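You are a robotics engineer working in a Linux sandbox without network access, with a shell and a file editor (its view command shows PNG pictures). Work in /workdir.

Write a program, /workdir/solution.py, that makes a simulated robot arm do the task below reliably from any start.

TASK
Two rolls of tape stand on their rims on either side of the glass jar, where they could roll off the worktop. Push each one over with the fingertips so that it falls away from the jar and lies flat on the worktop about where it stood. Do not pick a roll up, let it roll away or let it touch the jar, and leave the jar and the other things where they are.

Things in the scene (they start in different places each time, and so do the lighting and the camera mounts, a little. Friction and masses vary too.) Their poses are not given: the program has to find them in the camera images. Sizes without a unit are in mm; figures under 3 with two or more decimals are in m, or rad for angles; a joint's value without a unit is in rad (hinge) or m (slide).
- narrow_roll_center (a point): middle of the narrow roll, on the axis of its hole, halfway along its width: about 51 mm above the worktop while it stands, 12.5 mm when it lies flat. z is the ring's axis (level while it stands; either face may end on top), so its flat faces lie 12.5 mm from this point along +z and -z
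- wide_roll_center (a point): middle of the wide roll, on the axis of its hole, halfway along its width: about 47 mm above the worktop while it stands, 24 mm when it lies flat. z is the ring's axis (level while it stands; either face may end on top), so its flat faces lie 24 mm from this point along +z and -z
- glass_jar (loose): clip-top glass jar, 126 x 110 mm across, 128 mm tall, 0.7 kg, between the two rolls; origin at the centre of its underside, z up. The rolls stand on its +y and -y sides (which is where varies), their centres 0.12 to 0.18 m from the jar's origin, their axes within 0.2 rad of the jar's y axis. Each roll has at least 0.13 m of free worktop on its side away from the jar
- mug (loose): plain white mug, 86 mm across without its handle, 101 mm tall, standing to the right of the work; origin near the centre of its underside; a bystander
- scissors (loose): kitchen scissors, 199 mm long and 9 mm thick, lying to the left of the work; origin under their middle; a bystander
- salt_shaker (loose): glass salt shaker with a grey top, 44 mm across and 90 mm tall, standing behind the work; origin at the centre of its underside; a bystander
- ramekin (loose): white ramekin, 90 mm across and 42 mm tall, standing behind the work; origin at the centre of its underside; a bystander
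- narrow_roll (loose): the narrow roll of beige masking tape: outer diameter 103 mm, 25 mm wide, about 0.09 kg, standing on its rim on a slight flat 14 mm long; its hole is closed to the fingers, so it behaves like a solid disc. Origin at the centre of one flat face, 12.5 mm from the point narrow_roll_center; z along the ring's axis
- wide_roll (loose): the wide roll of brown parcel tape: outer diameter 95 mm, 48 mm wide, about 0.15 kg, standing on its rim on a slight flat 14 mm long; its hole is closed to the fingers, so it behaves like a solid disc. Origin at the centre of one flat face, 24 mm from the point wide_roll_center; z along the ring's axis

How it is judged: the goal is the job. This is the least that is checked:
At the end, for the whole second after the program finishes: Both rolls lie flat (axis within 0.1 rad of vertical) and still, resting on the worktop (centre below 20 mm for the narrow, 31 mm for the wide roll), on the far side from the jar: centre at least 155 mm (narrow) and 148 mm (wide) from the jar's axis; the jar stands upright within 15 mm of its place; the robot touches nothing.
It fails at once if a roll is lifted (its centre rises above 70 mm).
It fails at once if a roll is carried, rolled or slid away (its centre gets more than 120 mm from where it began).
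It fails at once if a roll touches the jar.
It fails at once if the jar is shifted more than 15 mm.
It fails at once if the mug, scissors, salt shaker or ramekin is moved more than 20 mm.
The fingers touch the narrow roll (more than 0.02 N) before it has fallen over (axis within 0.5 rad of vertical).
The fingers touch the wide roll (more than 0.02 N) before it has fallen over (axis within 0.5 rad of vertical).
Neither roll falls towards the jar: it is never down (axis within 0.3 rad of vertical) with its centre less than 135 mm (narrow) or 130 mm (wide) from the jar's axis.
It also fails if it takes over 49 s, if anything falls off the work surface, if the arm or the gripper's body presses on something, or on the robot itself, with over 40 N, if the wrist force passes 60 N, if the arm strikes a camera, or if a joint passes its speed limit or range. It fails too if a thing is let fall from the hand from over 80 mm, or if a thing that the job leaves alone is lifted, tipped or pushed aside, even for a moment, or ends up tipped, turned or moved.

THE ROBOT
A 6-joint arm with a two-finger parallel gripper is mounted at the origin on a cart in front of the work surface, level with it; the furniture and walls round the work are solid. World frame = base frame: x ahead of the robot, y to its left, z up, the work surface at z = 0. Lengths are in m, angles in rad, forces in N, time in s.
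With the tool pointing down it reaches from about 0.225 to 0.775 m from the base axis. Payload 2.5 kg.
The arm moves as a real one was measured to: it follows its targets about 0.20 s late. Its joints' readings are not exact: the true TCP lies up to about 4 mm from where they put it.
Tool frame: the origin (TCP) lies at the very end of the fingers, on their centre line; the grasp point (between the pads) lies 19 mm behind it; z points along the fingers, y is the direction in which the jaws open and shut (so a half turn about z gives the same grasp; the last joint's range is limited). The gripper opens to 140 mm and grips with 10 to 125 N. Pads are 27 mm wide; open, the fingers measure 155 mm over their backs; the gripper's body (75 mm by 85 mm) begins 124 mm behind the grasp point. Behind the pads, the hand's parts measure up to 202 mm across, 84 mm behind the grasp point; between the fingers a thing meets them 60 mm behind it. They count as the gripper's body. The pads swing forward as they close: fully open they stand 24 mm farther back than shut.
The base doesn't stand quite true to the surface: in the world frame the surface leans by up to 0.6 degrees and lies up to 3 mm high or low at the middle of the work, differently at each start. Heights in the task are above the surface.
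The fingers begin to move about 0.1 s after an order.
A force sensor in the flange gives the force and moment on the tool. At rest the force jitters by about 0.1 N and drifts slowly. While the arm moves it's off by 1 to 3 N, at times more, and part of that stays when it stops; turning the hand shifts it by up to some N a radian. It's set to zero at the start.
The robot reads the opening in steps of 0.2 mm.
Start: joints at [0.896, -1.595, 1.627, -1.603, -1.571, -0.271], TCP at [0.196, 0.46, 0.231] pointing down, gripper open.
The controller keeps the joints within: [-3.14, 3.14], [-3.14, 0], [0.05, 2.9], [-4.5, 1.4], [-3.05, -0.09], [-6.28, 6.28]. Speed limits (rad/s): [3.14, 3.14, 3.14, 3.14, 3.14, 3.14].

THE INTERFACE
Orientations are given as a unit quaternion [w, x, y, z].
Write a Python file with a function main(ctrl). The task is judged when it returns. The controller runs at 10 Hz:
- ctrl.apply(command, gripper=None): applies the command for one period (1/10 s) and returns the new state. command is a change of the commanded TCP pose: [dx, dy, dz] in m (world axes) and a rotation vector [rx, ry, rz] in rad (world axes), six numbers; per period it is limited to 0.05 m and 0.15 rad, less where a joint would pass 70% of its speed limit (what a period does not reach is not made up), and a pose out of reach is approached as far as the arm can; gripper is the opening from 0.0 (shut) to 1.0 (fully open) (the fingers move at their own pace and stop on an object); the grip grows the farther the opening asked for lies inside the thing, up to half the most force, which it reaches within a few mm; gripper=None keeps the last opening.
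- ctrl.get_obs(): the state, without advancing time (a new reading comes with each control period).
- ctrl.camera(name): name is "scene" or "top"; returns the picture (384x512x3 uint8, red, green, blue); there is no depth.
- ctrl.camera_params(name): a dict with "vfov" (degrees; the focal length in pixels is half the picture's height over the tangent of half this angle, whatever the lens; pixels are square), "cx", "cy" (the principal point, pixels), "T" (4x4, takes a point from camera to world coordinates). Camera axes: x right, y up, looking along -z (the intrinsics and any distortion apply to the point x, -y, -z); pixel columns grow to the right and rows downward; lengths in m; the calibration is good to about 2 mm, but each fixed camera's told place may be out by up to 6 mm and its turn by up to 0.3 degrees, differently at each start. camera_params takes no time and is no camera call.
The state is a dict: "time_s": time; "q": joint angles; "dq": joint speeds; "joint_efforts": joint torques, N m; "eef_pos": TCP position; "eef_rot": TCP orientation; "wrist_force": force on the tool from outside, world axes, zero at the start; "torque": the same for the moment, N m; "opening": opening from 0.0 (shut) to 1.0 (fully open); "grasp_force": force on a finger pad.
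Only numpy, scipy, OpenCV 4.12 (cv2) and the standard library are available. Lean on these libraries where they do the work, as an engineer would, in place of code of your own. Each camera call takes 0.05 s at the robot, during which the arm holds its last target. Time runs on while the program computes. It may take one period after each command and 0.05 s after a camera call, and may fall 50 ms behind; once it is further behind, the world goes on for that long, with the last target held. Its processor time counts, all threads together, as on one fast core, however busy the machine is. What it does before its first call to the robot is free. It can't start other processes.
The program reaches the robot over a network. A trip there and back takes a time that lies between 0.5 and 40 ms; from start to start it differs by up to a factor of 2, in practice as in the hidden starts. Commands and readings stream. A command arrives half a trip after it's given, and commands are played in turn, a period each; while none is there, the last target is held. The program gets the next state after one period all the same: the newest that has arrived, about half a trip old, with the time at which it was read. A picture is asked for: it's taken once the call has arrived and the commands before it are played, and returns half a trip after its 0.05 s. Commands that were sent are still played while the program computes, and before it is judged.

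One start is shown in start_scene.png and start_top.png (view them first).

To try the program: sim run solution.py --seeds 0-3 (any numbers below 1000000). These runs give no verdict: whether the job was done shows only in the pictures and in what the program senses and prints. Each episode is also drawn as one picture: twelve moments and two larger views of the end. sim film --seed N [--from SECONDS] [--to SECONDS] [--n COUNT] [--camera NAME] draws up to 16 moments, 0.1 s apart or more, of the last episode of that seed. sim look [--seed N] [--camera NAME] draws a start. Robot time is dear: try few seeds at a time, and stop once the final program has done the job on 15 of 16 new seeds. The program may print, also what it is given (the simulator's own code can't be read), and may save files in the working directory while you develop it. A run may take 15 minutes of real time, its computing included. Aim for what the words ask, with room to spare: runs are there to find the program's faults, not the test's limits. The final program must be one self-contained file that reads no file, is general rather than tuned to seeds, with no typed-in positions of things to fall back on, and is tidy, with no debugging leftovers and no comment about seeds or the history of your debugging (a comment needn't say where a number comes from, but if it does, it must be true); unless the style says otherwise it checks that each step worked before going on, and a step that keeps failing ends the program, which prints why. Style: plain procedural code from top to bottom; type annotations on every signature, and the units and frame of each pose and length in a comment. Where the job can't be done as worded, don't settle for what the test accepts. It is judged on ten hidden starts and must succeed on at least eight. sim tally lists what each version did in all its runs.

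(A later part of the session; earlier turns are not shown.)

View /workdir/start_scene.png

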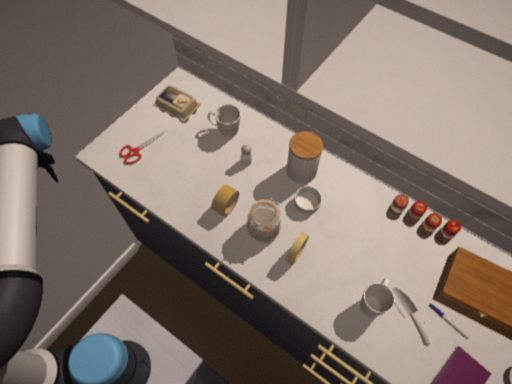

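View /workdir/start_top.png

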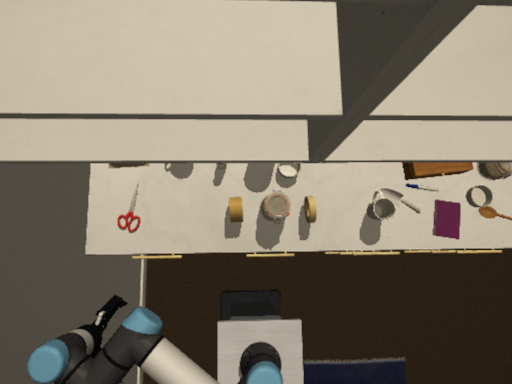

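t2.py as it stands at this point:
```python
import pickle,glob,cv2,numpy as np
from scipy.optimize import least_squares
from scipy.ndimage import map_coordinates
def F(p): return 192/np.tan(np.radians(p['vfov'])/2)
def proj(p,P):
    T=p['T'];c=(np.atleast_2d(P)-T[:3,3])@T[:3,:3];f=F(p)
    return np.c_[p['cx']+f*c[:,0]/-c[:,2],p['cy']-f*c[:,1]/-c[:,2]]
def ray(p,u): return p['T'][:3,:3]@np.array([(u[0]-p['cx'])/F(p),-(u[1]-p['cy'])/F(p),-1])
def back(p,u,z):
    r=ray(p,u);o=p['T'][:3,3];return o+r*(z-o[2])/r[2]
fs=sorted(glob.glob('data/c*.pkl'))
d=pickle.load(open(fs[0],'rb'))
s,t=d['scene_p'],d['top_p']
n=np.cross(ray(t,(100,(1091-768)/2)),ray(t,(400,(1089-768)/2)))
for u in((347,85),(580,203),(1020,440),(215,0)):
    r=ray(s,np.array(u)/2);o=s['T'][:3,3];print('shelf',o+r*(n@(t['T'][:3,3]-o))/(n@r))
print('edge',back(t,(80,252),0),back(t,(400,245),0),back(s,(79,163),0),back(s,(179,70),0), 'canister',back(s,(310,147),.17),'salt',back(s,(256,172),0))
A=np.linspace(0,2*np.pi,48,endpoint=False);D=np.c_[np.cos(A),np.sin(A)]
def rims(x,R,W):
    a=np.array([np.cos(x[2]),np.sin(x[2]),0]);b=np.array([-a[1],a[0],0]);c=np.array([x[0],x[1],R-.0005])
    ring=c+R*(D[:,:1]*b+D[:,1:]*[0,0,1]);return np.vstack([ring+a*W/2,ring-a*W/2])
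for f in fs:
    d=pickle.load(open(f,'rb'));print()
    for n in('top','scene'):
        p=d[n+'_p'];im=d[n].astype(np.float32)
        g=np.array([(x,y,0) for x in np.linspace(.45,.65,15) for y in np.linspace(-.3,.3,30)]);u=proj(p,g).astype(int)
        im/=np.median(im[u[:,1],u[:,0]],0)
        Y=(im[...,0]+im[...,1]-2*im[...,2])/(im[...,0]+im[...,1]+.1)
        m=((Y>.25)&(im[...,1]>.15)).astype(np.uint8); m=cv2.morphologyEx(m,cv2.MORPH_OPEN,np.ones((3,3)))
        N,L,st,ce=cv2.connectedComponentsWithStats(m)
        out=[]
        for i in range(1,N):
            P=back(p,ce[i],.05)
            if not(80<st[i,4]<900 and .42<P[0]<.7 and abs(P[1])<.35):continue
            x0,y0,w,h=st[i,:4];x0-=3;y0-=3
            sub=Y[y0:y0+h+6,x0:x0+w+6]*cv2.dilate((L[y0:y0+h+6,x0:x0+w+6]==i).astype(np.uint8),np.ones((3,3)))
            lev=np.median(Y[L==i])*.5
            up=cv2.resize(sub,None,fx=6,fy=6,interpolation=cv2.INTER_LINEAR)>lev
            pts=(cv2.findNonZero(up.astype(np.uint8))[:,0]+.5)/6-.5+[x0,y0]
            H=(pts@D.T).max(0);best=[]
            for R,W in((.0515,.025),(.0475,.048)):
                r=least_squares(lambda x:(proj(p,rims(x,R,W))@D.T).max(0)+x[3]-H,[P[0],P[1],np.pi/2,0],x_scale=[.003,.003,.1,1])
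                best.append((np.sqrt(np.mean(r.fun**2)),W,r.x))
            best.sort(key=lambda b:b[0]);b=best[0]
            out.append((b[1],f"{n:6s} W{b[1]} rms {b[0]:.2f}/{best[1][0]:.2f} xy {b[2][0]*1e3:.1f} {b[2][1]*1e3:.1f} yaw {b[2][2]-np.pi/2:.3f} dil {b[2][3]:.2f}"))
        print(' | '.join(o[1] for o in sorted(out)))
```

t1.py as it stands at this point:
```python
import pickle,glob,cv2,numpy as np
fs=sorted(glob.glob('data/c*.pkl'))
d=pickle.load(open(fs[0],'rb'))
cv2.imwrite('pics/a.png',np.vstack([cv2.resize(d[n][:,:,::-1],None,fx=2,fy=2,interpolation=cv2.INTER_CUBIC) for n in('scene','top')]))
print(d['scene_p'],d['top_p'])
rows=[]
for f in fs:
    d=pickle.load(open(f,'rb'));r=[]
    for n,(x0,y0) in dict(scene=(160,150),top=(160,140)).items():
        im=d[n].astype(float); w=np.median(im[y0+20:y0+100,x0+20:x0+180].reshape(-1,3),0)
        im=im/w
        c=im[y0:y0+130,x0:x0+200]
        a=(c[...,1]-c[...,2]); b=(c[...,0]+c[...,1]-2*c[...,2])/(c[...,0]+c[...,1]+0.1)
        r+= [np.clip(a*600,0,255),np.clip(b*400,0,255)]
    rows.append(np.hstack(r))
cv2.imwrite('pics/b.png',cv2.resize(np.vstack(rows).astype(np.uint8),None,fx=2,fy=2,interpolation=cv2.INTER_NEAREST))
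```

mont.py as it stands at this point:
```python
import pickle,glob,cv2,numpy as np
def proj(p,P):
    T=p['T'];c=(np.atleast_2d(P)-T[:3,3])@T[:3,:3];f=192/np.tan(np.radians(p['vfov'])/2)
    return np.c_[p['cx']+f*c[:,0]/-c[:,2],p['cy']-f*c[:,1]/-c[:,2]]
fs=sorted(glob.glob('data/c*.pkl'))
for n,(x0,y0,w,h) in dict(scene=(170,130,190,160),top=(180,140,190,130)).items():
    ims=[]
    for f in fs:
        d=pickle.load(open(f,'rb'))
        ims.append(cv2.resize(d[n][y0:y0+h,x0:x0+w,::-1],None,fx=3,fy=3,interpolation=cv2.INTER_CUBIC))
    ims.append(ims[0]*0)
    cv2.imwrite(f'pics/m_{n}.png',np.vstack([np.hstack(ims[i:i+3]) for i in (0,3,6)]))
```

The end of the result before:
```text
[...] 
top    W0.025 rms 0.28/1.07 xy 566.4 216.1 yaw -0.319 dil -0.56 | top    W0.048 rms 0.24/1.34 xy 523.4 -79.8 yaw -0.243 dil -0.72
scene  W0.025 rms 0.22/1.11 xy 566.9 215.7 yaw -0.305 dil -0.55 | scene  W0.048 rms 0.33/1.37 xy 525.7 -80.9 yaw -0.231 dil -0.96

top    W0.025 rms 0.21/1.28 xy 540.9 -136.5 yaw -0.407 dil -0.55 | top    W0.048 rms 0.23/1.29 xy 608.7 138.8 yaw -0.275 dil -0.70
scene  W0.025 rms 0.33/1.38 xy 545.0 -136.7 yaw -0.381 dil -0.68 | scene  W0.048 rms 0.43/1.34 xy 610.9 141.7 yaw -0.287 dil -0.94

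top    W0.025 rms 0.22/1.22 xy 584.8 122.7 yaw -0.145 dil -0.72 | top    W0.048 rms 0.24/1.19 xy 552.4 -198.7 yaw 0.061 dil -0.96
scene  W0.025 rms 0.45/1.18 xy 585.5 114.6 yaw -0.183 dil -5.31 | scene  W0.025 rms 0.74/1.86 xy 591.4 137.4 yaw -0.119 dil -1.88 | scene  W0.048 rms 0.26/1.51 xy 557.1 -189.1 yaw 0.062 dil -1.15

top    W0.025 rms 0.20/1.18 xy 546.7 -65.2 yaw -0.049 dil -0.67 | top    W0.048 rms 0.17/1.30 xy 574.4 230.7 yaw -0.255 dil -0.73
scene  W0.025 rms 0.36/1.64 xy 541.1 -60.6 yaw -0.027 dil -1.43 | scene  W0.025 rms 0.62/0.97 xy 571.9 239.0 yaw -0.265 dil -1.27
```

```bash
cd /workdir; cat > t3.py <<'E'
import numpy as np
def fk(q,d,a):
    al=[np.pi/2,0,0,np.pi/2,-np.pi/2,0];T=np.diag([-1.,-1,1,1]);o=[]
    for i in range(6):
        c,s,ca,sa=np.cos(q[i]),np.sin(q[i]),np.cos(al[i]),np.sin(al[i])
        T=T@np.array([[c,-s*ca,s*sa,a[i]*c],[s,c*ca,-c*sa,a[i]*s],[0,sa,ca,d[i]],[0,0,0,1]]);o.append(T[:3,3].round(4))
    return o,T.round(3)
q=[0.895692, -1.594524,  1.627212, -1.603464, -1.570788, -0.271284]
print(*fk(q,[.1625,0,0,.1333,.0997,.0996],[0,-.425,-.3922,0,0,0]))
print(*fk(q,[.089159,0,0,.10915,.09465,.0823],[0,-.425,-.39225,0,0,0]))
E
python3 t3.py; sim look --seed 1 --camera foo
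```

```text
[array([0.    , 0.    , 0.1625]), array([-0.0063, -0.0079,  0.5874]), array([0.2387, 0.2981, 0.5746]), array([0.1346, 0.3814, 0.5746]), array([0.1969, 0.4593, 0.5746]), array([0.1969, 0.4593, 0.475 ])] [[ 0.92  -0.393 -0.     0.197]
 [-0.393 -0.92  -0.     0.459]
 [-0.     0.    -1.     0.475]
 [ 0.     0.     0.     1.   ]]
[array([0.    , 0.    , 0.0892]), array([-0.0063, -0.0079,  0.514 ]), array([0.2387, 0.2982, 0.5012]), array([0.1535, 0.3664, 0.5012]), array([0.2127, 0.4403, 0.5012]), array([0.2127, 0.4403, 0.4189])] [[ 0.92  -0.393 -0.     0.213]
 [-0.393 -0.92  -0.     0.44 ]
 [-0.     0.    -1.     0.419]
 [ 0.     0.     0.     1.   ]]
refused: cameras: scene, top
```

```bash
cd /workdir; cat > t4.py <<'E'
exec(open('t2.py').read().split("for f in fs:")[0].replace("print(","(lambda *a:0)("))
rows=[]
for f in fs:
    d=pickle.load(open(f,'rb'));r=[];ims={}
    for n,(x0,y0) in dict(scene=(160,150),top=(160,140)).items():
        p=d[n+'_p'];im=d[n].astype(np.float32)
        g=np.array([(x,y,0) for x in np.linspace(.45,.65,15) for y in np.linspace(-.3,.3,30)]);u=proj(p,g).astype(int)
        im/=np.median(im[u[:,1],u[:,0]],0);ims[n]=im
        c=im[y0:y0+130,x0:x0+200]
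        a=(c[...,1]-c[...,2])/(c[...,1]+.15)
        r+=[cv2.applyColorMap(np.clip(a*400,0,255).astype(np.uint8),cv2.COLORMAP_TURBO),np.clip(c[...,::-1]*200*(a>.2)[...,None],0,255).astype(np.uint8)]
    rows.append(np.hstack(r))
    # shelf edge
    s,t=d['scene_p'],d['top_p']
    def edge(im,cols,pred,sign):
        o=[]
        for cx in cols:
            y=int(round(pred(cx)));col=im[y-6:y+7,cx-1:cx+2].mean((1,2));g=sign*np.diff(col);k=g.argmax();o.append((cx,y-6+k+.5))
        return np.polyfit(*np.array(o).T,1)
    E=np.array([[.61,-.3,.61],[.61,.2,.61]])
    a=proj(t,E);lt=edge(ims['top'],range(120,300,5),np.poly1d(np.polyfit(*a.T,1)),1)
    a=proj(s,E);
    n=np.cross(ray(t,(120,np.polyval(lt,120))),ray(t,(300,np.polyval(lt,300))))
    ls=edge(ims['scene'],range(180,280,3),np.poly1d(np.polyfit(*a.T,1)),-1)
    rr=ray(s,(230,np.polyval(ls,230)));o=s['T'][:3,3];print('shelf (top edge of board seen by scene)',o+rr*(n@(t['T'][:3,3]-o))/(n@rr))
    # ring
    from scipy.optimize import minimize
    res=[]
    def red(im): return cv2.GaussianBlur(np.clip(im[...,0]-im[...,2],0,.35),(0,0),.7)
    Rm={n:red(ims[n]) for n in ims}
    def sc(n,x,y,z,r):
        def m(rr):
            u=proj(d[n+'_p'],np.c_[x+rr*D[:,0],y+rr*D[:,1],np.full(48,z)]);return map_coordinates(Rm[n],[u[:,1],u[:,0]],order=1).mean()
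        return m(r)-.5*(m(r-.011)+m(r+.011))
    b=max((sc('top',x,y,.115,.04),x,y) for x in np.arange(.5,.62,.004) for y in np.arange(-.12,.14,.004))
    r=minimize(lambda v:-sc('top',*v[:4])-sc('scene',*v[:4]),[b[1],b[2],.115,.04],method='Nelder-Mead',options=dict(initial_simplex=np.array([b[1],b[2],.115,.04])+np.vstack([np.zeros(4),np.eye(4)*.004]),xatol=1e-5))
    print('ring',r.x.round(4),round(r.fun,3))
cv2.imwrite('pics/b.png',cv2.resize(np.vstack(rows),None,fx=2,fy=2,interpolation=cv2.INTER_NEAREST))
E
python3 t4.py
```

View /workdir/pics/b.png

```text
shelf (top edge of board seen by scene) [0.60747575 0.06295265 0.61908114]
ring [0.556  0.0936 0.1128 0.0383] -0.202
shelf (top edge of board seen by scene) [0.61129193 0.06451935 0.61668314]
ring [ 0.5415 -0.0403  0.1161  0.0382] -0.171
shelf (top edge of board seen by scene) [0.59694545 0.09147181 0.64034582]
ring [ 0.5315 -0.0582  0.1194  0.038 ] -0.211
shelf (top edge of board seen by scene) [0.61748088 0.06397288 0.59609611]
ring [ 0.5615 -0.0483  0.1125  0.0385] -0.2
shelf (top edge of board seen by scene) [0.61069038 0.06199776 0.60335504]
ring [0.5683 0.0572 0.1157 0.0387] -0.246
shelf (top edge of board seen by scene) [0.60622995 0.06243963 0.61959277]
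ring [0.5706 0.0006 0.1199 0.0384] -0.261
shelf (top edge of board seen by scene) [0.61236003 0.06423948 0.62019922]
ring [ 0.5559 -0.0349  0.1326  0.038 ] -0.301
shelf (top edge of board seen by scene) [0.60095534 0.03771075 0.63498704]
ring [0.5602 0.0771 0.1118 0.0381] -0.147
```

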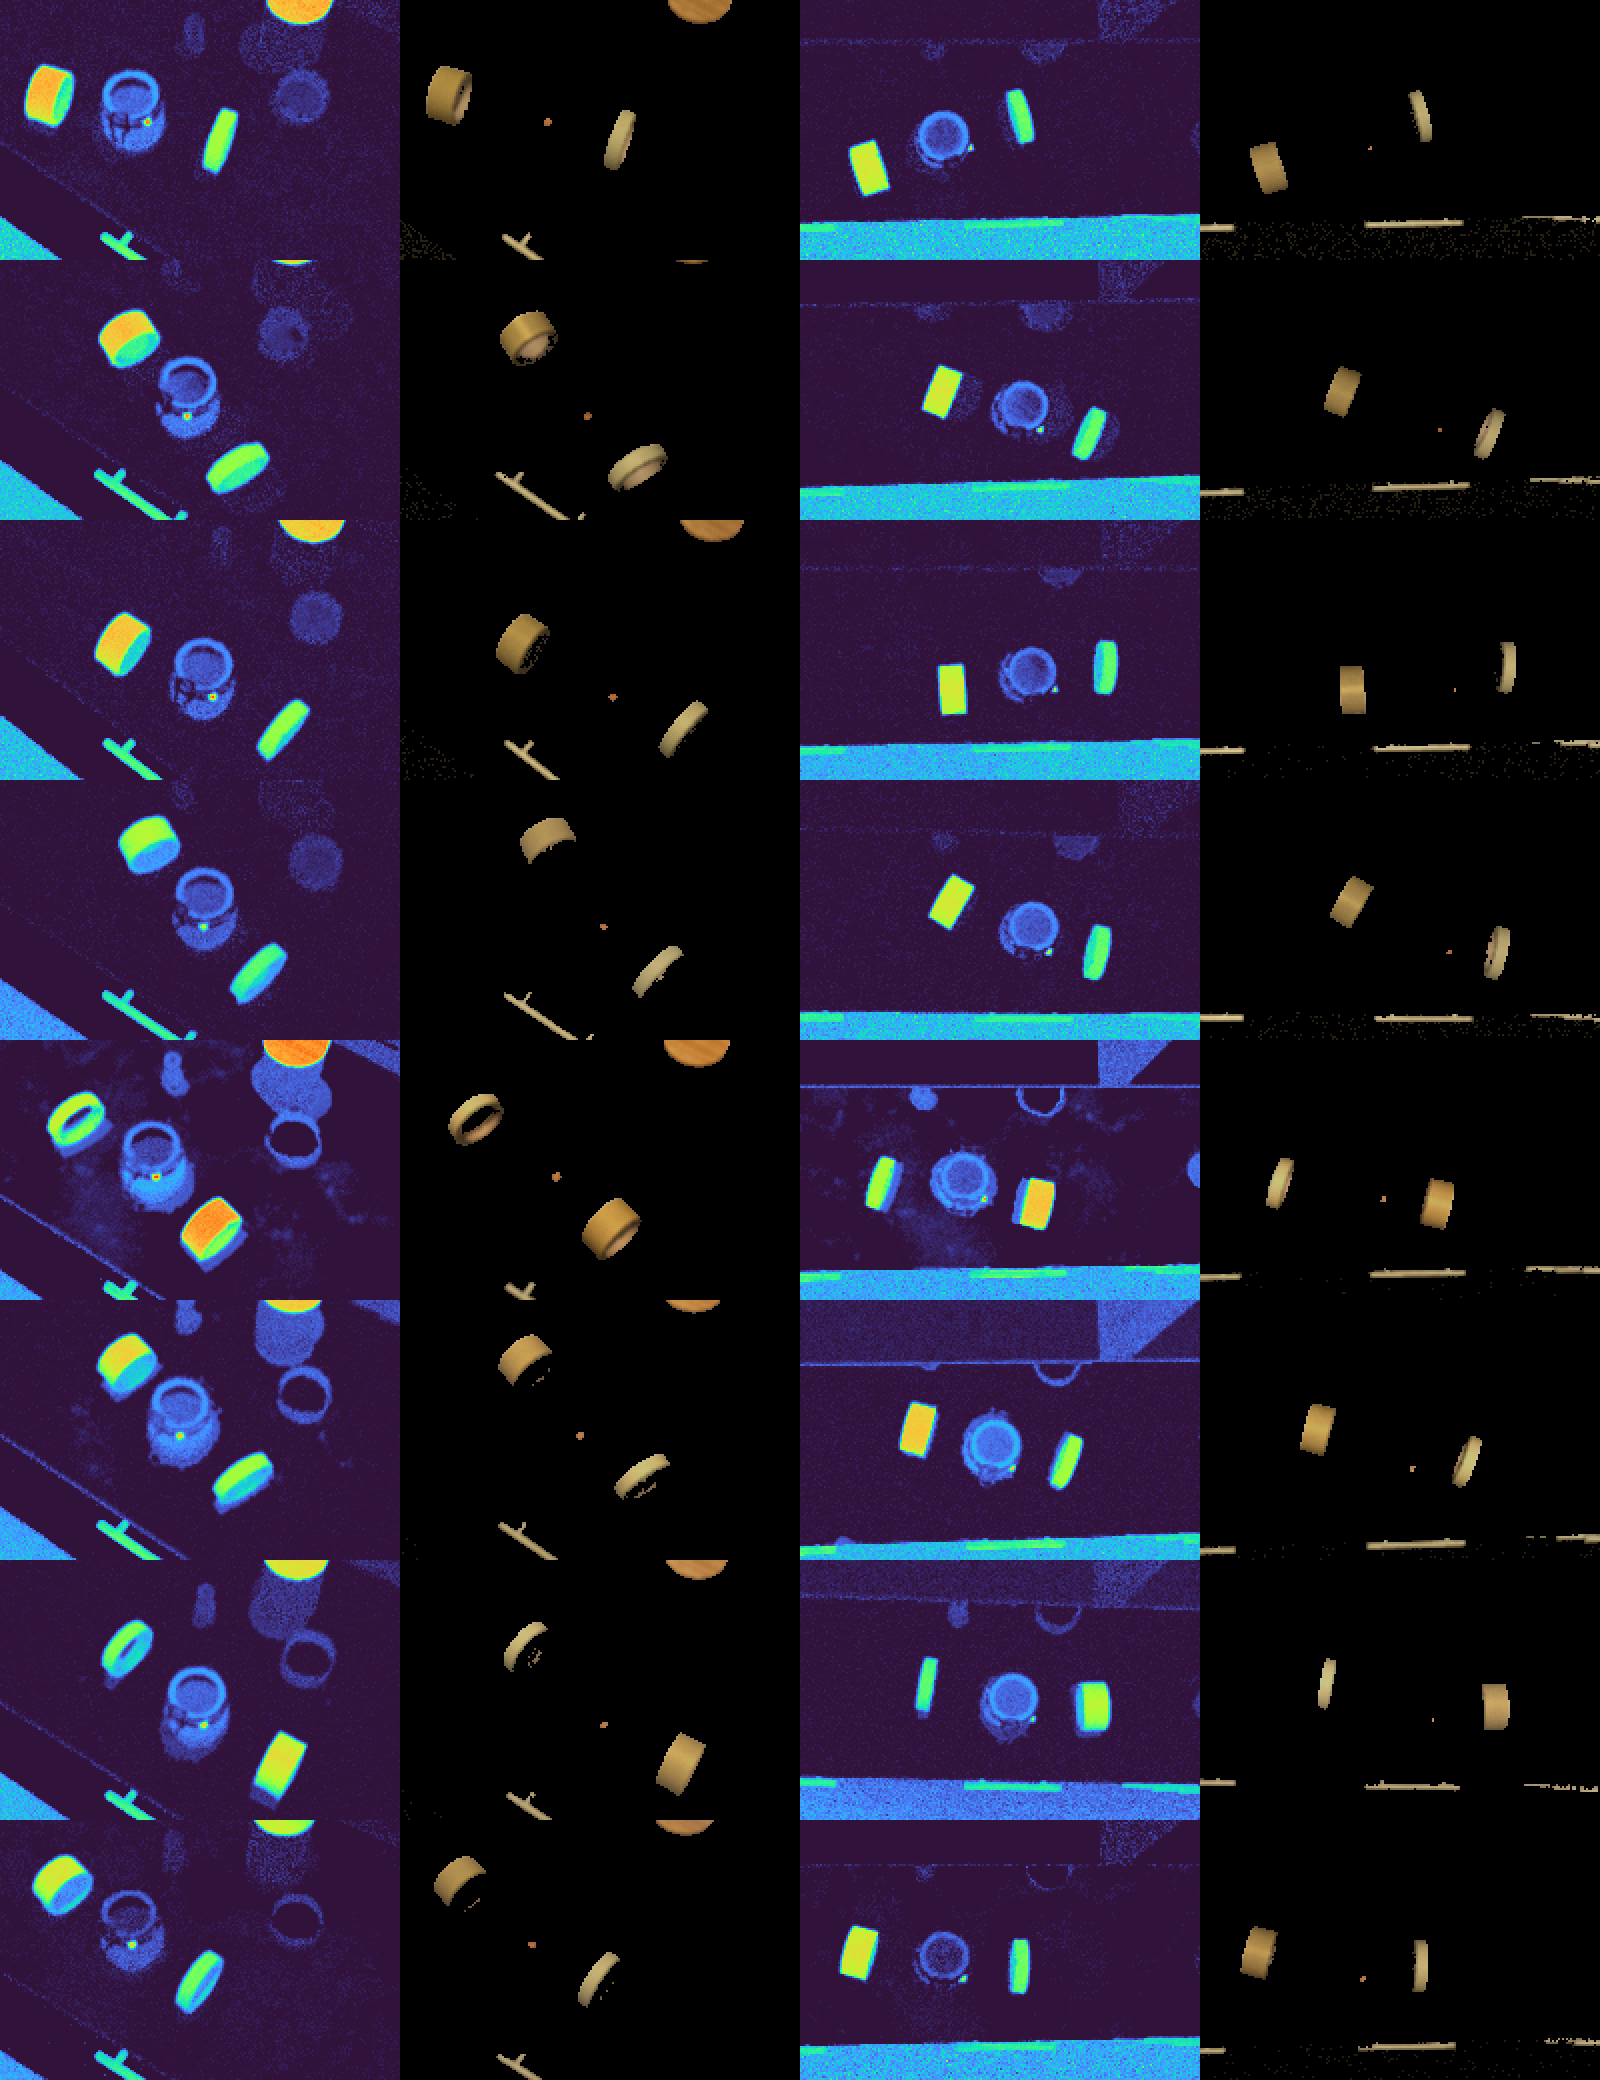

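```bash
cd /workdir; cat > solution.py <<'E'
"""Push two standing rolls of tape over, away from the glass jar between them.

The rolls and the jar are located in both cameras. For each roll the shut fingers go down
into the gap beside the jar and push the top of the roll's face along the arc on which it
tips. The arm then clears the view, and the cameras check that the roll lies flat.

Lengths are in m, angles in rad, forces in N and times in s. Positions and directions are in
the world frame (x ahead, y left, z up, worktop at z = 0) unless marked px (column, row).
A roll's pose is [x, y, heading]: its centre (m, world) and the heading of its axis about
world z (rad, from world x; meaningless once it lies flat).
"""
from typing import Any

import cv2
import numpy as np
from scipy import ndimage, optimize, special
from scipy.spatial.transform import Rotation

# The things (m).
ROLL_RADIUS = {"narrow": 0.0515, "wide": 0.0475}
ROLL_WIDTH = {"narrow": 0.025, "wide": 0.048}
ROLL_FROM_JAR = (0.10, 0.20)    # plausible distance of a standing roll from the jar's axis
JAR_RADIUS = 0.055              # on the sides that face the rolls
SEAL_RADIUS = 0.0383            # the lid's orange seal, as measured in the pictures
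SEAL_HEIGHT = 0.117             # above the worktop, as measured in the pictures

# The robot.
PERIOD = 0.1                    # s
REACH = (0.225, 0.775)          # m from the base axis
FINGERS_HALF_THICKNESS = 0.0075  # m along tool y, jaws shut
SHUT = 0.0                      # gripper opening

# The motion.
TRAVEL_HEIGHT = 0.16            # m, TCP world z: over the jar, with the wrist under the shelf
PUSH_DEPTH = 0.018              # m from the top of a roll down to the fingertips
FACE_CLEARANCE = 0.018          # m between fingers and roll on the way down, if there is room
MIN_CLEARANCE = 0.007           # m on either side of the fingers, below which no push is tried
PAST_BALANCE = 0.30             # rad that the push goes on beyond the roll's balance point
EXTRA_RISE = 1.25               # rising a little faster than the face makes friction help tip it
TRAVEL_SPEED = 0.40             # m/s, peak
RISE_SPEED = 0.15               # m/s, peak
LOWER_SPEED = 0.06              # m/s, peak
PUSH_SPEED = 0.03               # m/s
TURN_SPEED = 0.9                # rad/s, peak
FORCE_LIMIT = 8.0               # N of change in the wrist force that counts as a collision
ATTEMPTS = 2                    # pushes per roll
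LAST_PUSH_START = 33.0          # s; a push begun later would run out of time

# The checks.
MAX_MISFIT = 0.2                # share of a silhouette's area that may disagree with the picture
MIN_SEAL_CONTRAST = 0.03        # redness of the seal over its surroundings (worktop white = 1)
MAX_DISAGREEMENT = 0.025        # m between the two cameras' estimates
MAX_JAR_SHIFT = 0.010           # m
MAX_SLIDE = 0.030               # m that a roll may have slid and still be pushed again
MIN_FALL = 0.035                # m that a fallen roll must have got farther from the jar

ANGLES = np.linspace(0.0, 2.0 * np.pi, 48, endpoint=False)
CIRCLE = np.column_stack([np.cos(ANGLES), np.sin(ANGLES)])  # unit vectors in a plane
UP = np.array([0.0, 0.0, 1.0])  # world z


# ---------------------------------------------------------------- cameras

def project(view: dict, points: np.ndarray) -> np.ndarray:
    """Pixels (..., 2; px) of points (..., 3; m, world)."""
    local = (points - view["T"][:3, 3]) @ view["T"][:3, :3]  # m, camera frame
    return view["principal"] + view["focal"] * local[..., :2] * [1, -1] / -local[..., 2:]


def back_project(view: dict, pixel: np.ndarray, height: float) -> np.ndarray:
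    """The xy (m, world) at which a pixel's (px) ray reaches a height (m, world z)."""
    ray = view["T"][:3, :3] @ np.append((pixel - view["principal"]) * [1, -1], -view["focal"])
    origin = view["T"][:3, 3]  # m, world
    return (origin + ray * (height - origin[2]) / ray[2])[:2]


def sample(view: dict, image: np.ndarray, xy: np.ndarray, height: float) -> np.ndarray:
    """An image's values at points xy (..., 2; m, world) at one height (m, world z)."""
    pixels = project(view, np.insert(xy, 2, height, axis=-1))
    return ndimage.map_coordinates(image, [pixels[..., 1], pixels[..., 0]], order=1)


def take_view(ctrl: Any, name: str) -> dict:
    """One camera's calibration, with maps of how tape-coloured and how red each pixel is."""
    image = ctrl.camera(name).astype(np.float32)
    params = ctrl.camera_params(name)
    view = {
        "T": np.asarray(params["T"]),  # camera frame to world, m
        "principal": np.array([params["cx"], params["cy"]]),  # px
        "focal": image.shape[0] / 2 / np.tan(np.radians(params["vfov"]) / 2),  # px
    }
    # The brighter half of what lies within reach ahead is worktop: use it as the white.
    ahead = np.array([[r * np.cos(a), r * np.sin(a)]  # m, world
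                      for r in np.linspace(*REACH, 25) for a in np.linspace(-0.6, 0.6, 25)])
    colours = np.column_stack([sample(view, image[..., c], ahead, 0.0) for c in range(3)])
    brightness = colours.sum(axis=1)
    white = np.median(colours[brightness >= np.median(brightness)], axis=0)
    red, green, blue = cv2.split(image / white)
    yellowness = (red + green - 2 * blue) / (red + green + 0.1)
    lighter_than_floor = np.clip((red - 0.2) / 0.08, 0, 1)
    view["tape"] = np.clip((yellowness - 0.12) / 0.18, 0, 1) * lighter_than_floor
    view["redness"] = cv2.GaussianBlur(np.clip(red - blue, 0, 0.35), (0, 0), 0.7)
    return view


def take_views(ctrl: Any) -> list[dict]:
    """The views of the top camera and of the scene camera, in that order."""
    return [take_view(ctrl, "top"), take_view(ctrl, "scene")]


# ---------------------------------------------------------------- finding the things

def roll_rims(kind: str, pose: np.ndarray, standing: bool) -> np.ndarray:
    """Points (n, 3; m, world) on both outer rims of a roll at a pose."""
    radius, width = ROLL_RADIUS[kind], ROLL_WIDTH[kind]  # m
    if standing:
        axis = np.array([np.cos(pose[2]), np.sin(pose[2]), 0.0])
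        plane, height = np.array([np.cross(UP, axis), UP]), radius
    else:
        axis, plane, height = UP, np.eye(3)[:2], width / 2
    ring = np.append(pose[:2], height) + radius * CIRCLE @ plane
    return np.vstack([ring - axis * width / 2, ring + axis * width / 2])


def fit_roll(view: dict, kind: str, guess: np.ndarray, standing: bool) -> tuple[np.ndarray, float]:
    """The pose near a guessed pose whose silhouette best covers the tape, and its misfit."""
    outline = project(view, roll_rims(kind, guess, standing))  # px
    size = np.array(view["tape"].shape[::-1])  # px
    low = np.clip(outline.min(axis=0) - 7, 0, size - 1).astype(int)  # px
    high = np.clip(outline.max(axis=0) + 8, low + 1, size).astype(int)  # px
    rows, columns = np.mgrid[low[1]:high[1], low[0]:high[0]]
    seen = view["tape"][rows, columns]
    hole = ndimage.binary_erosion(ndimage.binary_fill_holes(seen > 0.5))
    seen = np.maximum(seen, hole).ravel()
    extents = np.column_stack([columns.ravel(), rows.ravel()]) @ CIRCLE.T  # px

    def outside(pose: np.ndarray) -> np.ndarray:
        """Each pixel's signed distance (px) from the convex silhouette of a roll at a pose."""
        support = (project(view, roll_rims(kind, pose, standing)) @ CIRCLE.T).max(axis=0)
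        return (extents - support).max(axis=1)

    def residual(pose: np.ndarray, blur: float) -> np.ndarray:
        """Silhouette, with its edge blurred (px), less the picture."""
        return special.expit(-outside(pose) / blur) - seen

    pose = guess
    for blur in (1.0, 0.4):
        pose = optimize.least_squares(residual, pose, args=(blur,), x_scale=[0.003, 0.003, 0.1],
                                      ftol=1e-3, max_nfev=12).x
    distance = outside(pose)  # px
    wrong = ((distance < -0.5) & (seen < 0.5)) | ((abs(distance - 2) < 1.5) & (seen > 0.5))
    return pose, float(wrong.sum() / max((distance < 0).sum(), 1))


def tape_patches(view: dict, height: float) -> list[np.ndarray]:
    """Guessed poses for the roll-sized patches of tape colour within the arm's reach.

    The patches are taken to be centred at a height (m, world z).
    """
    contours, _ = cv2.findContours((view["tape"] > 0.7).astype(np.uint8),
                                   cv2.RETR_EXTERNAL, cv2.CHAIN_APPROX_SIMPLE)
    guesses = []
    for contour in contours:
        if len(contour) < 4:
            continue
        box = cv2.boxPoints(cv2.minAreaRect(contour))  # px
        corners = np.array([back_project(view, pixel, height) for pixel in box])  # m, world
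        short, long = sorted(np.diff(corners[:3], axis=0), key=np.linalg.norm)  # m, world
        centre = corners.mean(axis=0)  # m, world
        if (0.07 < np.linalg.norm(long) < 0.14 and np.linalg.norm(short) > 0.012
                and REACH[0] < np.linalg.norm(centre) < REACH[1]):
            guesses.append(np.append(centre, np.arctan2(short[1], short[0])))
    return guesses


def find_roll(views: list[dict], kind: str, standing: bool,
              near: np.ndarray | None = None) -> np.ndarray | None:
    """The pose of a roll that is standing, or else lying flat; None if none is seen.

    If near (xy; m, world) is given, only the worktop round that point is searched.
    """
    top, scene = views
    guesses = tape_patches(top, ROLL_RADIUS[kind] if standing else ROLL_WIDTH[kind] / 2)
    fits = [fit_roll(top, kind, guess, standing) for guess in guesses
            if near is None or np.linalg.norm(guess[:2] - near) < 0.13]
    pose, misfit = min(fits, key=lambda fit: fit[1], default=(None, np.inf))
    if misfit > MAX_MISFIT:
        return None
    # The cameras' calibration errors are independent, so their mean is the better estimate.
    second, misfit = fit_roll(scene, kind, pose, standing)
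    if misfit > MAX_MISFIT or np.linalg.norm((second - pose)[:2]) > MAX_DISAGREEMENT:
        print(f"The scene camera has no clear view of the {kind} roll; using the top one alone.")
        return pose
    return (pose + second) / 2


def fit_seal(view: dict, guess: np.ndarray, span: float, step: float) -> tuple[np.ndarray, float]:
    """The centre (xy; m, world) of the jar's seal, and its contrast.

    It is sought on a grid with a step (m) out to a span (m) round a guess (xy; m, world).
    """
    offsets = np.arange(-span, span + step / 2, step)  # m
    centres = guess + np.stack(np.meshgrid(offsets, offsets), axis=-1).reshape(-1, 2)
    inner, seal, outer = (
        sample(view, view["redness"], centres[:, None] + radius * CIRCLE, SEAL_HEIGHT)
        for radius in SEAL_RADIUS + np.array([-0.011, 0.0, 0.011]))
    contrast = (seal - (inner + outer) / 2).mean(axis=1)
    return centres[contrast.argmax()], float(contrast.max())


def find_jar(views: list[dict], guess: np.ndarray) -> np.ndarray | None:
    """The jar's axis (xy; m, world) near a guess (the same); None if it isn't seen."""
    rough, _ = fit_seal(views[0], guess, 0.06, 0.004)
    fits = [fit_seal(view, rough, 0.018, 0.001) for view in views]
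    centres = [centre for centre, contrast in fits if contrast > MIN_SEAL_CONTRAST]
    return np.mean(centres, axis=0) if centres else None


def survey(ctrl: Any) -> tuple[dict[str, np.ndarray], np.ndarray]:
    """The poses of both standing rolls, and the jar's axis (xy; m, world)."""
    for _ in range(3):
        views = take_views(ctrl)
        rolls = {kind: find_roll(views, kind, True) for kind in ROLL_RADIUS}
        if any(pose is None for pose in rolls.values()):
            problem = "two standing rolls were not found"
            continue
        centres = np.array([pose[:2] for pose in rolls.values()])  # m, world
        jar = find_jar(views, centres.mean(axis=0))
        if jar is not None and all(ROLL_FROM_JAR[0] < distance < ROLL_FROM_JAR[1]
                                   for distance in np.linalg.norm(centres - jar, axis=1)):
            return rolls, jar
        problem = "the jar was not found between the rolls"
    raise RuntimeError(problem)


# ---------------------------------------------------------------- moving

def tool_pose(ctrl: Any) -> tuple[np.ndarray, Rotation]:
    """The TCP's position (m, world) and orientation (tool frame to world)."""
    state = ctrl.get_obs()
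    return np.array(state["eef_pos"]), Rotation.from_quat(state["eef_rot"], scalar_first=True)


def follow(ctrl: Any, steps: np.ndarray, guarded: bool) -> None:
    """Play steps (n, 6; m and rad, world axes), one a period, and wait for the arm to stop.

    A guarded motion that meets an obstacle is played backwards and ends the program.
    """
    rest = np.array(ctrl.get_obs()["wrist_force"])  # N, world axes
    steps = np.vstack([steps, np.zeros((10, 6))])
    for done, step in enumerate(steps, start=1):
        state = ctrl.apply(step, gripper=SHUT)
        force = np.linalg.norm(state["wrist_force"] - rest)  # N
        if guarded and force > FORCE_LIMIT:
            follow(ctrl, -steps[:done][::-1], False)
            raise RuntimeError(f"the fingers met an obstacle ({force:.0f} N)")
        if done >= len(steps) - 7 and np.abs(state["dq"]).max() < 0.01:
            return


def move(ctrl: Any, position: np.ndarray, orientation: Rotation, speed: float,
         guarded: bool = False) -> None:
    """Move the TCP in a straight line to a pose (m, world) at a peak speed (m/s)."""
    for _ in range(3):
        here, facing = tool_pose(ctrl)
        shift, turn = position - here, (orientation * facing.inv()).as_rotvec()  # m, rad; world
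        if np.linalg.norm(shift) < 0.0015 and np.linalg.norm(turn) < 0.02:
            return
        duration = np.pi / 2 * max(np.linalg.norm(shift) / speed, np.linalg.norm(turn) / TURN_SPEED)
        progress = (1 - np.cos(np.linspace(0, np.pi, int(duration / PERIOD) + 3))) / 2
        follow(ctrl, np.outer(np.diff(progress), np.append(shift, turn)), guarded)
    raise RuntimeError(f"the arm does not reach {np.round(position, 3)}")


def push_path(kind: str, height: float, clearance: float) -> np.ndarray:
    """The fingertips' way (n, 2; m forward and up from their start), a point each period.

    They start at a height (m above the worktop) and a clearance (m) from the roll's face,
    cross to the face, and follow it as it swings about the roll's far bottom edge.
    """
    width = ROLL_WIDTH[kind]  # m
    tilt = np.linspace(0, np.arctan2(width / 2, ROLL_RADIUS[kind]) + PAST_BALANCE, 30)  # rad
    forward = clearance + width * (1 - np.cos(tilt)) + height * np.sin(tilt)  # m
    rise = EXTRA_RISE * np.maximum.accumulate(width * np.sin(tilt) + height * (np.cos(tilt) - 1))
    stations = np.linspace(0, forward[-1], int(forward[-1] / (PUSH_SPEED * PERIOD)) + 2)  # m
    return np.column_stack([stations, np.interp(stations, forward, rise)])


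def push_roll(ctrl: Any, kind: str, pose: np.ndarray, jar: np.ndarray) -> None:
    """Tip a roll at a pose away from the jar's axis (xy; m, world), then lift the hand."""
    away = np.array([np.cos(pose[2]), np.sin(pose[2]), 0.0])  # the roll's axis, world
    away *= np.sign(away[:2] @ (pose[:2] - jar))
    height = 2 * ROLL_RADIUS[kind] - PUSH_DEPTH  # m, world z
    contact = np.append(pose[:2], height) - away * ROLL_WIDTH[kind] / 2  # m, world
    gap = np.linalg.norm(contact[:2] - jar) - JAR_RADIUS  # m
    clearance = min(gap / 2 - FINGERS_HALF_THICKNESS, FACE_CLEARANCE)  # m
    if clearance < MIN_CLEARANCE:
        raise RuntimeError(f"no room for the fingers between the jar and the {kind} roll")
    start = contact - away * (clearance + FINGERS_HALF_THICKNESS)  # m, world

    # Fingers down with the back of one flat to the roll, so that the roll can't swivel.
    # Of the two ways round, tool y to the robot's right turns the wrist least.
    tool_y = -away * np.sign(away[1])
    orientation = Rotation.from_matrix(np.column_stack([np.cross(tool_y, -UP), tool_y, -UP]))

    move(ctrl, np.append(start[:2], TRAVEL_HEIGHT), orientation, TRAVEL_SPEED)
    if ctrl.get_obs()["opening"] > 0.03:
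        raise RuntimeError("the fingers did not shut")
    move(ctrl, start, orientation, LOWER_SPEED, guarded=True)
    shifts = np.diff(push_path(kind, height, clearance), axis=0) @ np.array([away, UP])  # m, world
    follow(ctrl, np.hstack([shifts, np.zeros_like(shifts)]), guarded=True)
    move(ctrl, np.append(tool_pose(ctrl)[0][:2], TRAVEL_HEIGHT), orientation, RISE_SPEED)


# ---------------------------------------------------------------- the job

def inspect(ctrl: Any, kind: str, stood: np.ndarray, jar: np.ndarray) -> tuple[np.ndarray, bool]:
    """A pushed roll's pose and whether it lies flat; also checks that the jar stayed put.

    stood and jar (xy; m, world) are where the roll and the jar were at the start.
    """
    for _ in range(3):
        views = take_views(ctrl)
        jar_now = find_jar(views, jar)
        if jar_now is None or np.linalg.norm(jar_now - jar) > MAX_JAR_SHIFT:
            problem = "the jar is not seen in its place"
            continue
        for standing in (False, True):
            pose = find_roll(views, kind, standing, stood)
            if pose is not None:
                return pose, not standing
        problem = f"the {kind} roll is seen neither flat nor standing"
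    raise RuntimeError(problem)


def lay_flat(ctrl: Any, kind: str, pose: np.ndarray, jar: np.ndarray,
             lookout: tuple[np.ndarray, Rotation]) -> None:
    """Push a roll at a pose until it is seen flat on its far side from the jar (xy; m, world).

    lookout is a TCP pose (m, world) at which the arm hides nothing from the cameras.
    """
    stood = pose[:2]  # m, world
    for _ in range(ATTEMPTS):
        if ctrl.get_obs()["time_s"] > LAST_PUSH_START:
            raise RuntimeError(f"no time is left to push the {kind} roll")
        push_roll(ctrl, kind, pose, jar)
        move(ctrl, *lookout, TRAVEL_SPEED)
        pose, flat = inspect(ctrl, kind, stood, jar)
        moved = np.linalg.norm(pose[:2] - stood)  # m
        from_jar = np.linalg.norm(pose[:2] - jar)  # m
        if flat:
            if from_jar - np.linalg.norm(stood - jar) < MIN_FALL:
                raise RuntimeError(f"the {kind} roll did not fall away from the jar")
            print(f"The {kind} roll lies flat, {moved * 1000:.0f} mm from where it stood "
                  f"and {from_jar * 1000:.0f} mm from the jar's axis.")
            return
        if moved > MAX_SLIDE:
            raise RuntimeError(f"the {kind} roll slid {moved * 1000:.0f} mm instead of tipping")
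        print(f"The {kind} roll still stands.")
    raise RuntimeError(f"the {kind} roll still stands after {ATTEMPTS} pushes")


def main(ctrl: Any) -> None:
    """Lay both rolls flat, the one on the robot's left first, or print why that failed."""
    position, orientation = tool_pose(ctrl)
    lookout = (np.append(position[:2], TRAVEL_HEIGHT), orientation)  # m, world
    try:
        rolls, jar = survey(ctrl)
        for kind in sorted(rolls, key=lambda name: -rolls[name][1]):
            lay_flat(ctrl, kind, rolls[kind], jar, lookout)
    except RuntimeError as error:
        print(f"Stopped: {error}.")
        return
    print("Both rolls lie flat and the jar is in its place.")
E
cat > off.py <<'E'
import pickle,glob,sys,time,numpy as np,solution as S
class C:
    def __init__(s,d):s.d=d
    def camera(s,n):return s.d[n]
    def camera_params(s,n):return s.d[n+'_p']
def rep(d):
    t=time.process_time();rolls,jar=S.survey(C(d));t=time.process_time()-t
    v=S.take_views(C(d));o=f"t{t:.2f} jar {jar.round(3)} c"+str([round(S.fit_seal(w,jar,.018,.001)[1],3) for w in v])
    for k in rolls:
        a,ma=S.fit_roll(v[0],k,rolls[k],True);b,mb=S.fit_roll(v[1],k,a,True)
        others=sorted(round(S.fit_roll(v[0],k,g,True)[1],2) for g in S.tape_patches(v[0],.05))[1:]
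        o+=f"\n   {k} {rolls[k].round(3)} d{np.linalg.norm(rolls[k][:2]-jar):.3f} mis {ma:.2f} {mb:.2f} others {others} flat {S.fit_roll(v[0],k,a,False)[1]:.2f} diff {((b-a)*1000).round(0)}"
    print(o)
if __name__=='__main__':
  for f in sorted(glob.glob('data/c*.pkl')): rep(pickle.load(open(f,'rb')))
E
OMP_NUM_THREADS=1 python3 off.py
```

```text
t0.18 jar [0.555 0.093] c[0.129, 0.135]
   narrow [ 0.595 -0.05  -1.304] d0.149 mis 0.03 0.04 others [0.36, 0.49] flat 0.00 diff [ 7. -5. 66.]
   wide [ 0.503  0.23  -1.25 ] d0.146 mis 0.01 0.01 others [0.27, 0.31] flat 0.30 diff [ 7. -6. 49.]
t0.18 jar [ 0.541 -0.041] c[0.103, 0.129]
   narrow [ 0.492 -0.169 -1.992] d0.137 mis 0.01 0.04 others [0.38, 0.39] flat 0.00 diff [-6.  7. 43.]
   wide [ 0.579  0.107 -1.958] d0.154 mis 0.01 0.03 others [0.24, 0.28] flat 0.33 diff [-7.  7. -5.]
t0.16 jar [ 0.531 -0.058] c[0.101, 0.113]
   narrow [ 0.545 -0.205 -1.638] d0.148 mis 0.01 0.04 others [0.53, 0.54] flat 0.00 diff [-1.  4. 81.]
   wide [ 0.505  0.085 -1.488] d0.146 mis 0.03 0.02 others [0.25, 0.29] flat 0.34 diff [-1.  3. -6.]
t0.18 jar [ 0.561 -0.049] c[0.11, 0.115]
   narrow [ 0.518 -0.175 -1.758] d0.133 mis 0.01 0.12 others [0.41, 0.44] flat 0.00 diff [ -5.   3. 122.]
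   wide [ 0.613  0.099 -2.069] d0.157 mis 0.00 0.13 others [0.26, 0.29] flat 0.32 diff [-5.  5. 36.]
t0.15 jar [0.568 0.057] c[0.113, 0.131]
   narrow [ 0.567  0.216 -1.853] d0.159 mis 0.01 0.02 others [0.35, 0.55] flat 0.00 diff [ 0. -1. 56.]
   wide [ 0.524 -0.08  -1.816] d0.144 mis 0.00 0.02 others [0.26, 0.28] flat 0.28 diff [ 2. -2. 62.]
t0.18 jar [0.571 0.   ] c[0.133, 0.128]
   narrow [ 0.543 -0.137 -1.954] d0.140 mis 0.01 0.03 others [0.39, 0.54, 0.85] flat 0.00 diff [ 4. -1. 73.]
   wide [ 0.61  0.14 -1.83] d0.144 mis 0.00 0.01 others [0.25, 0.32, 0.9] flat 0.31 diff [ 2.  2. 56.]
t0.15 jar [ 0.559 -0.033] c[0.143, 0.156]
   narrow [ 0.587  0.127 -1.649] d0.163 mis 0.05 0.05 others [0.26, 0.36] flat 0.00 diff [ 5.  8. 45.]
   wide [ 0.554 -0.193 -1.48 ] d0.160 mis 0.04 0.04 others [0.26, 0.42] flat 0.26 diff [  4.   8. 126.]
t0.14 jar [0.558 0.076] c[0.083, 0.078]
   narrow [ 0.543 -0.064 -1.579] d0.141 mis 0.03 0.12 others [0.35, 0.5] flat 0.00 diff [ -6.   2. 106.]
   wide [ 0.573  0.232 -1.828] d0.156 mis 0.01 0.04 others [0.25, 0.34] flat 0.29 diff [-4.  3. 28.]
```

```bash
cd /workdir; python3 - <<'E'
s=open('solution.py').read()
s=s.replace("""        return (extents - support).max(axis=1)
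""","""        return (extents - support).max(axis=1) + EDGE_LOSS
""")
s=s.replace("""    pose = guess
    for blur in (1.0, 0.4):
        pose = optimize.least_squares(residual, pose, args=(blur,), x_scale=[0.003, 0.003, 0.1],
                                      ftol=1e-3, max_nfev=12).x
""","""    pose, leeway = guess, np.array([0.02, 0.02, 0.5])  # m, m, rad
    for blur in (1.0, 0.4):
        pose = optimize.least_squares(residual, pose, bounds=(guess - leeway, guess + leeway),
                                      args=(blur,), x_scale=leeway, ftol=1e-4, max_nfev=20).x
""")
s=s.replace("# The checks.\n","# The vision and the checks.\nEDGE_LOSS = 0.5                 # px of a roll's outline that blur into the bright worktop\n")
open('solution.py','w').write(s)
E
OMP_NUM_THREADS=1 python3 off.py; python3 t2.py | tail -25 | cut -c1-150 | head -12
```

```text
t0.20 jar [0.555 0.093] c[0.129, 0.135]
   narrow [ 0.595 -0.05  -1.324] d0.149 mis 0.00 0.00 others [0.38, 0.46] flat 0.52 diff [ 6. -5. 18.]
   wide [ 0.503  0.23  -1.253] d0.146 mis 0.00 0.00 others [0.24, 0.32] flat 0.29 diff [ 7. -6. 27.]
t0.18 jar [ 0.542 -0.041] c[0.104, 0.129]
   narrow [ 0.492 -0.169 -2.005] d0.137 mis 0.00 0.00 others [0.41, 0.46] flat 0.49 diff [ -7.   7. -10.]
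   wide [ 0.579  0.107 -1.991] d0.153 mis 0.00 0.00 others [0.22, 0.26] flat 0.29 diff [ -7.   6. -41.]
t0.18 jar [ 0.532 -0.058] c[0.101, 0.113]
   narrow [ 0.545 -0.205 -1.641] d0.148 mis 0.00 0.00 others [0.6, 0.73] flat 0.47 diff [-0.  4. 38.]
   wide [ 0.505  0.085 -1.5  ] d0.146 mis 0.00 0.01 others [0.23, 0.24] flat 0.32 diff [-1.  3. 21.]
t0.20 jar [ 0.561 -0.049] c[0.11, 0.115]
   narrow [ 0.518 -0.176 -1.771] d0.133 mis 0.00 0.08 others [0.46, 0.49] flat 0.48 diff [-5.  3. 48.]
   wide [ 0.613  0.099 -2.067] d0.157 mis 0.00 0.10 others [0.24, 0.26] flat 0.29 diff [-4.  4. 11.]
t0.18 jar [0.568 0.057] c[0.113, 0.132]
   narrow [ 0.567  0.216 -1.887] d0.159 mis 0.00 0.00 others [0.39, 0.45] flat 0.50 diff [ 0. -1. 13.]
   wide [ 0.524 -0.08  -1.799] d0.144 mis 0.00 0.01 others [0.24, 0.25] flat 0.25 diff [ 2. -2. 11.]
t0.21 jar [0.571 0.   ] c[0.133, 0.128]
   narrow [ 0.543 -0.137 -1.963] d0.140 mis 0.00 0.00 others [0.47, 0.62, 0.99] flat 0.52 diff [ 4. -1. 24.]
   wide [ 0.61   0.14  -1.852] d0.144 mis 0.00 0.00 others [0.25, 0.28, 0.84] flat 0.30 diff [  2.   2. -23.]
t0.19 jar [ 0.56  -0.033] c[0.143, 0.155]
   narrow [ 0.587  0.127 -1.692] d0.163 mis 0.00 0.01 others [0.35, 0.39] flat 0.62 diff [ 4.  7. 37.]
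   wide [ 0.554 -0.194 -1.507] d0.160 mis 0.01 0.00 others [0.23, 0.4] flat 0.24 diff [ 4.  8. 29.]
t0.21 jar [0.558 0.076] c[0.083, 0.078]
   narrow [ 0.544 -0.064 -1.596] d0.141 mis 0.00 0.08 others [0.37, 0.63] flat 0.54 diff [-6.  2. 56.]
   wide [ 0.573  0.232 -1.825] d0.156 mis 0.00 0.00 others [0.25, 0.3] flat 0.27 diff [-4.  2. 21.]
edge [0.40350581 0.65598616 0.        ] [ 0.40462696 -0.56630686  0.        ] [0.41333805 0.65594132 0.        ] [0.97164247 0.65481602 0.        ] ca

top    W0.025 rms 0.22/1.15 xy 591.8 -47.8 yaw 0.234 dil -0.69 | top    W0.048 rms 0.21/1.33 xy 499.9 232.5 yaw 0.294 dil -0.72
scene  W0.025 rms 0.22/1.41 xy 598.7 -52.6 yaw 0.248 dil -0.84 | scene  W0.048 rms 0.19/1.23 xy 507.0 227.4 yaw 0.309 dil -0.82

top    W0.025 rms 0.26/1.11 xy 495.0 -173.4 yaw -0.442 dil -0.53 | top    W0.048 rms 0.24/1.27 xy 582.6 104.5 yaw -0.402 dil -0.83
scene  W0.025 rms 0.31/1.26 xy 488.5 -165.9 yaw -0.446 dil -0.81 | scene  W0.048 rms 0.12/1.17 xy 575.5 110.9 yaw -0.426 dil -0.87

top    W0.025 rms 0.18/1.11 xy 545.2 -207.6 yaw -0.084 dil -0.60 | top    W0.048 rms 0.23/1.27 xy 505.5 83.6 yaw 0.062 dil -0.89
scene  W0.025 rms 0.28/1.53 xy 544.5 -203.2 yaw -0.071 dil -0.86 | scene  W0.048 rms 0.29/1.31 xy 505.1 87.1 yaw 0.061 dil -0.92

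top    W0.025 rms 0.14/1.21 xy 521.3 -176.9 yaw -0.220 dil -0.50 | top    W0.048 rms 0.23/1.30 xy 615.0 96.4 yaw -0.509 dil -0.73
```

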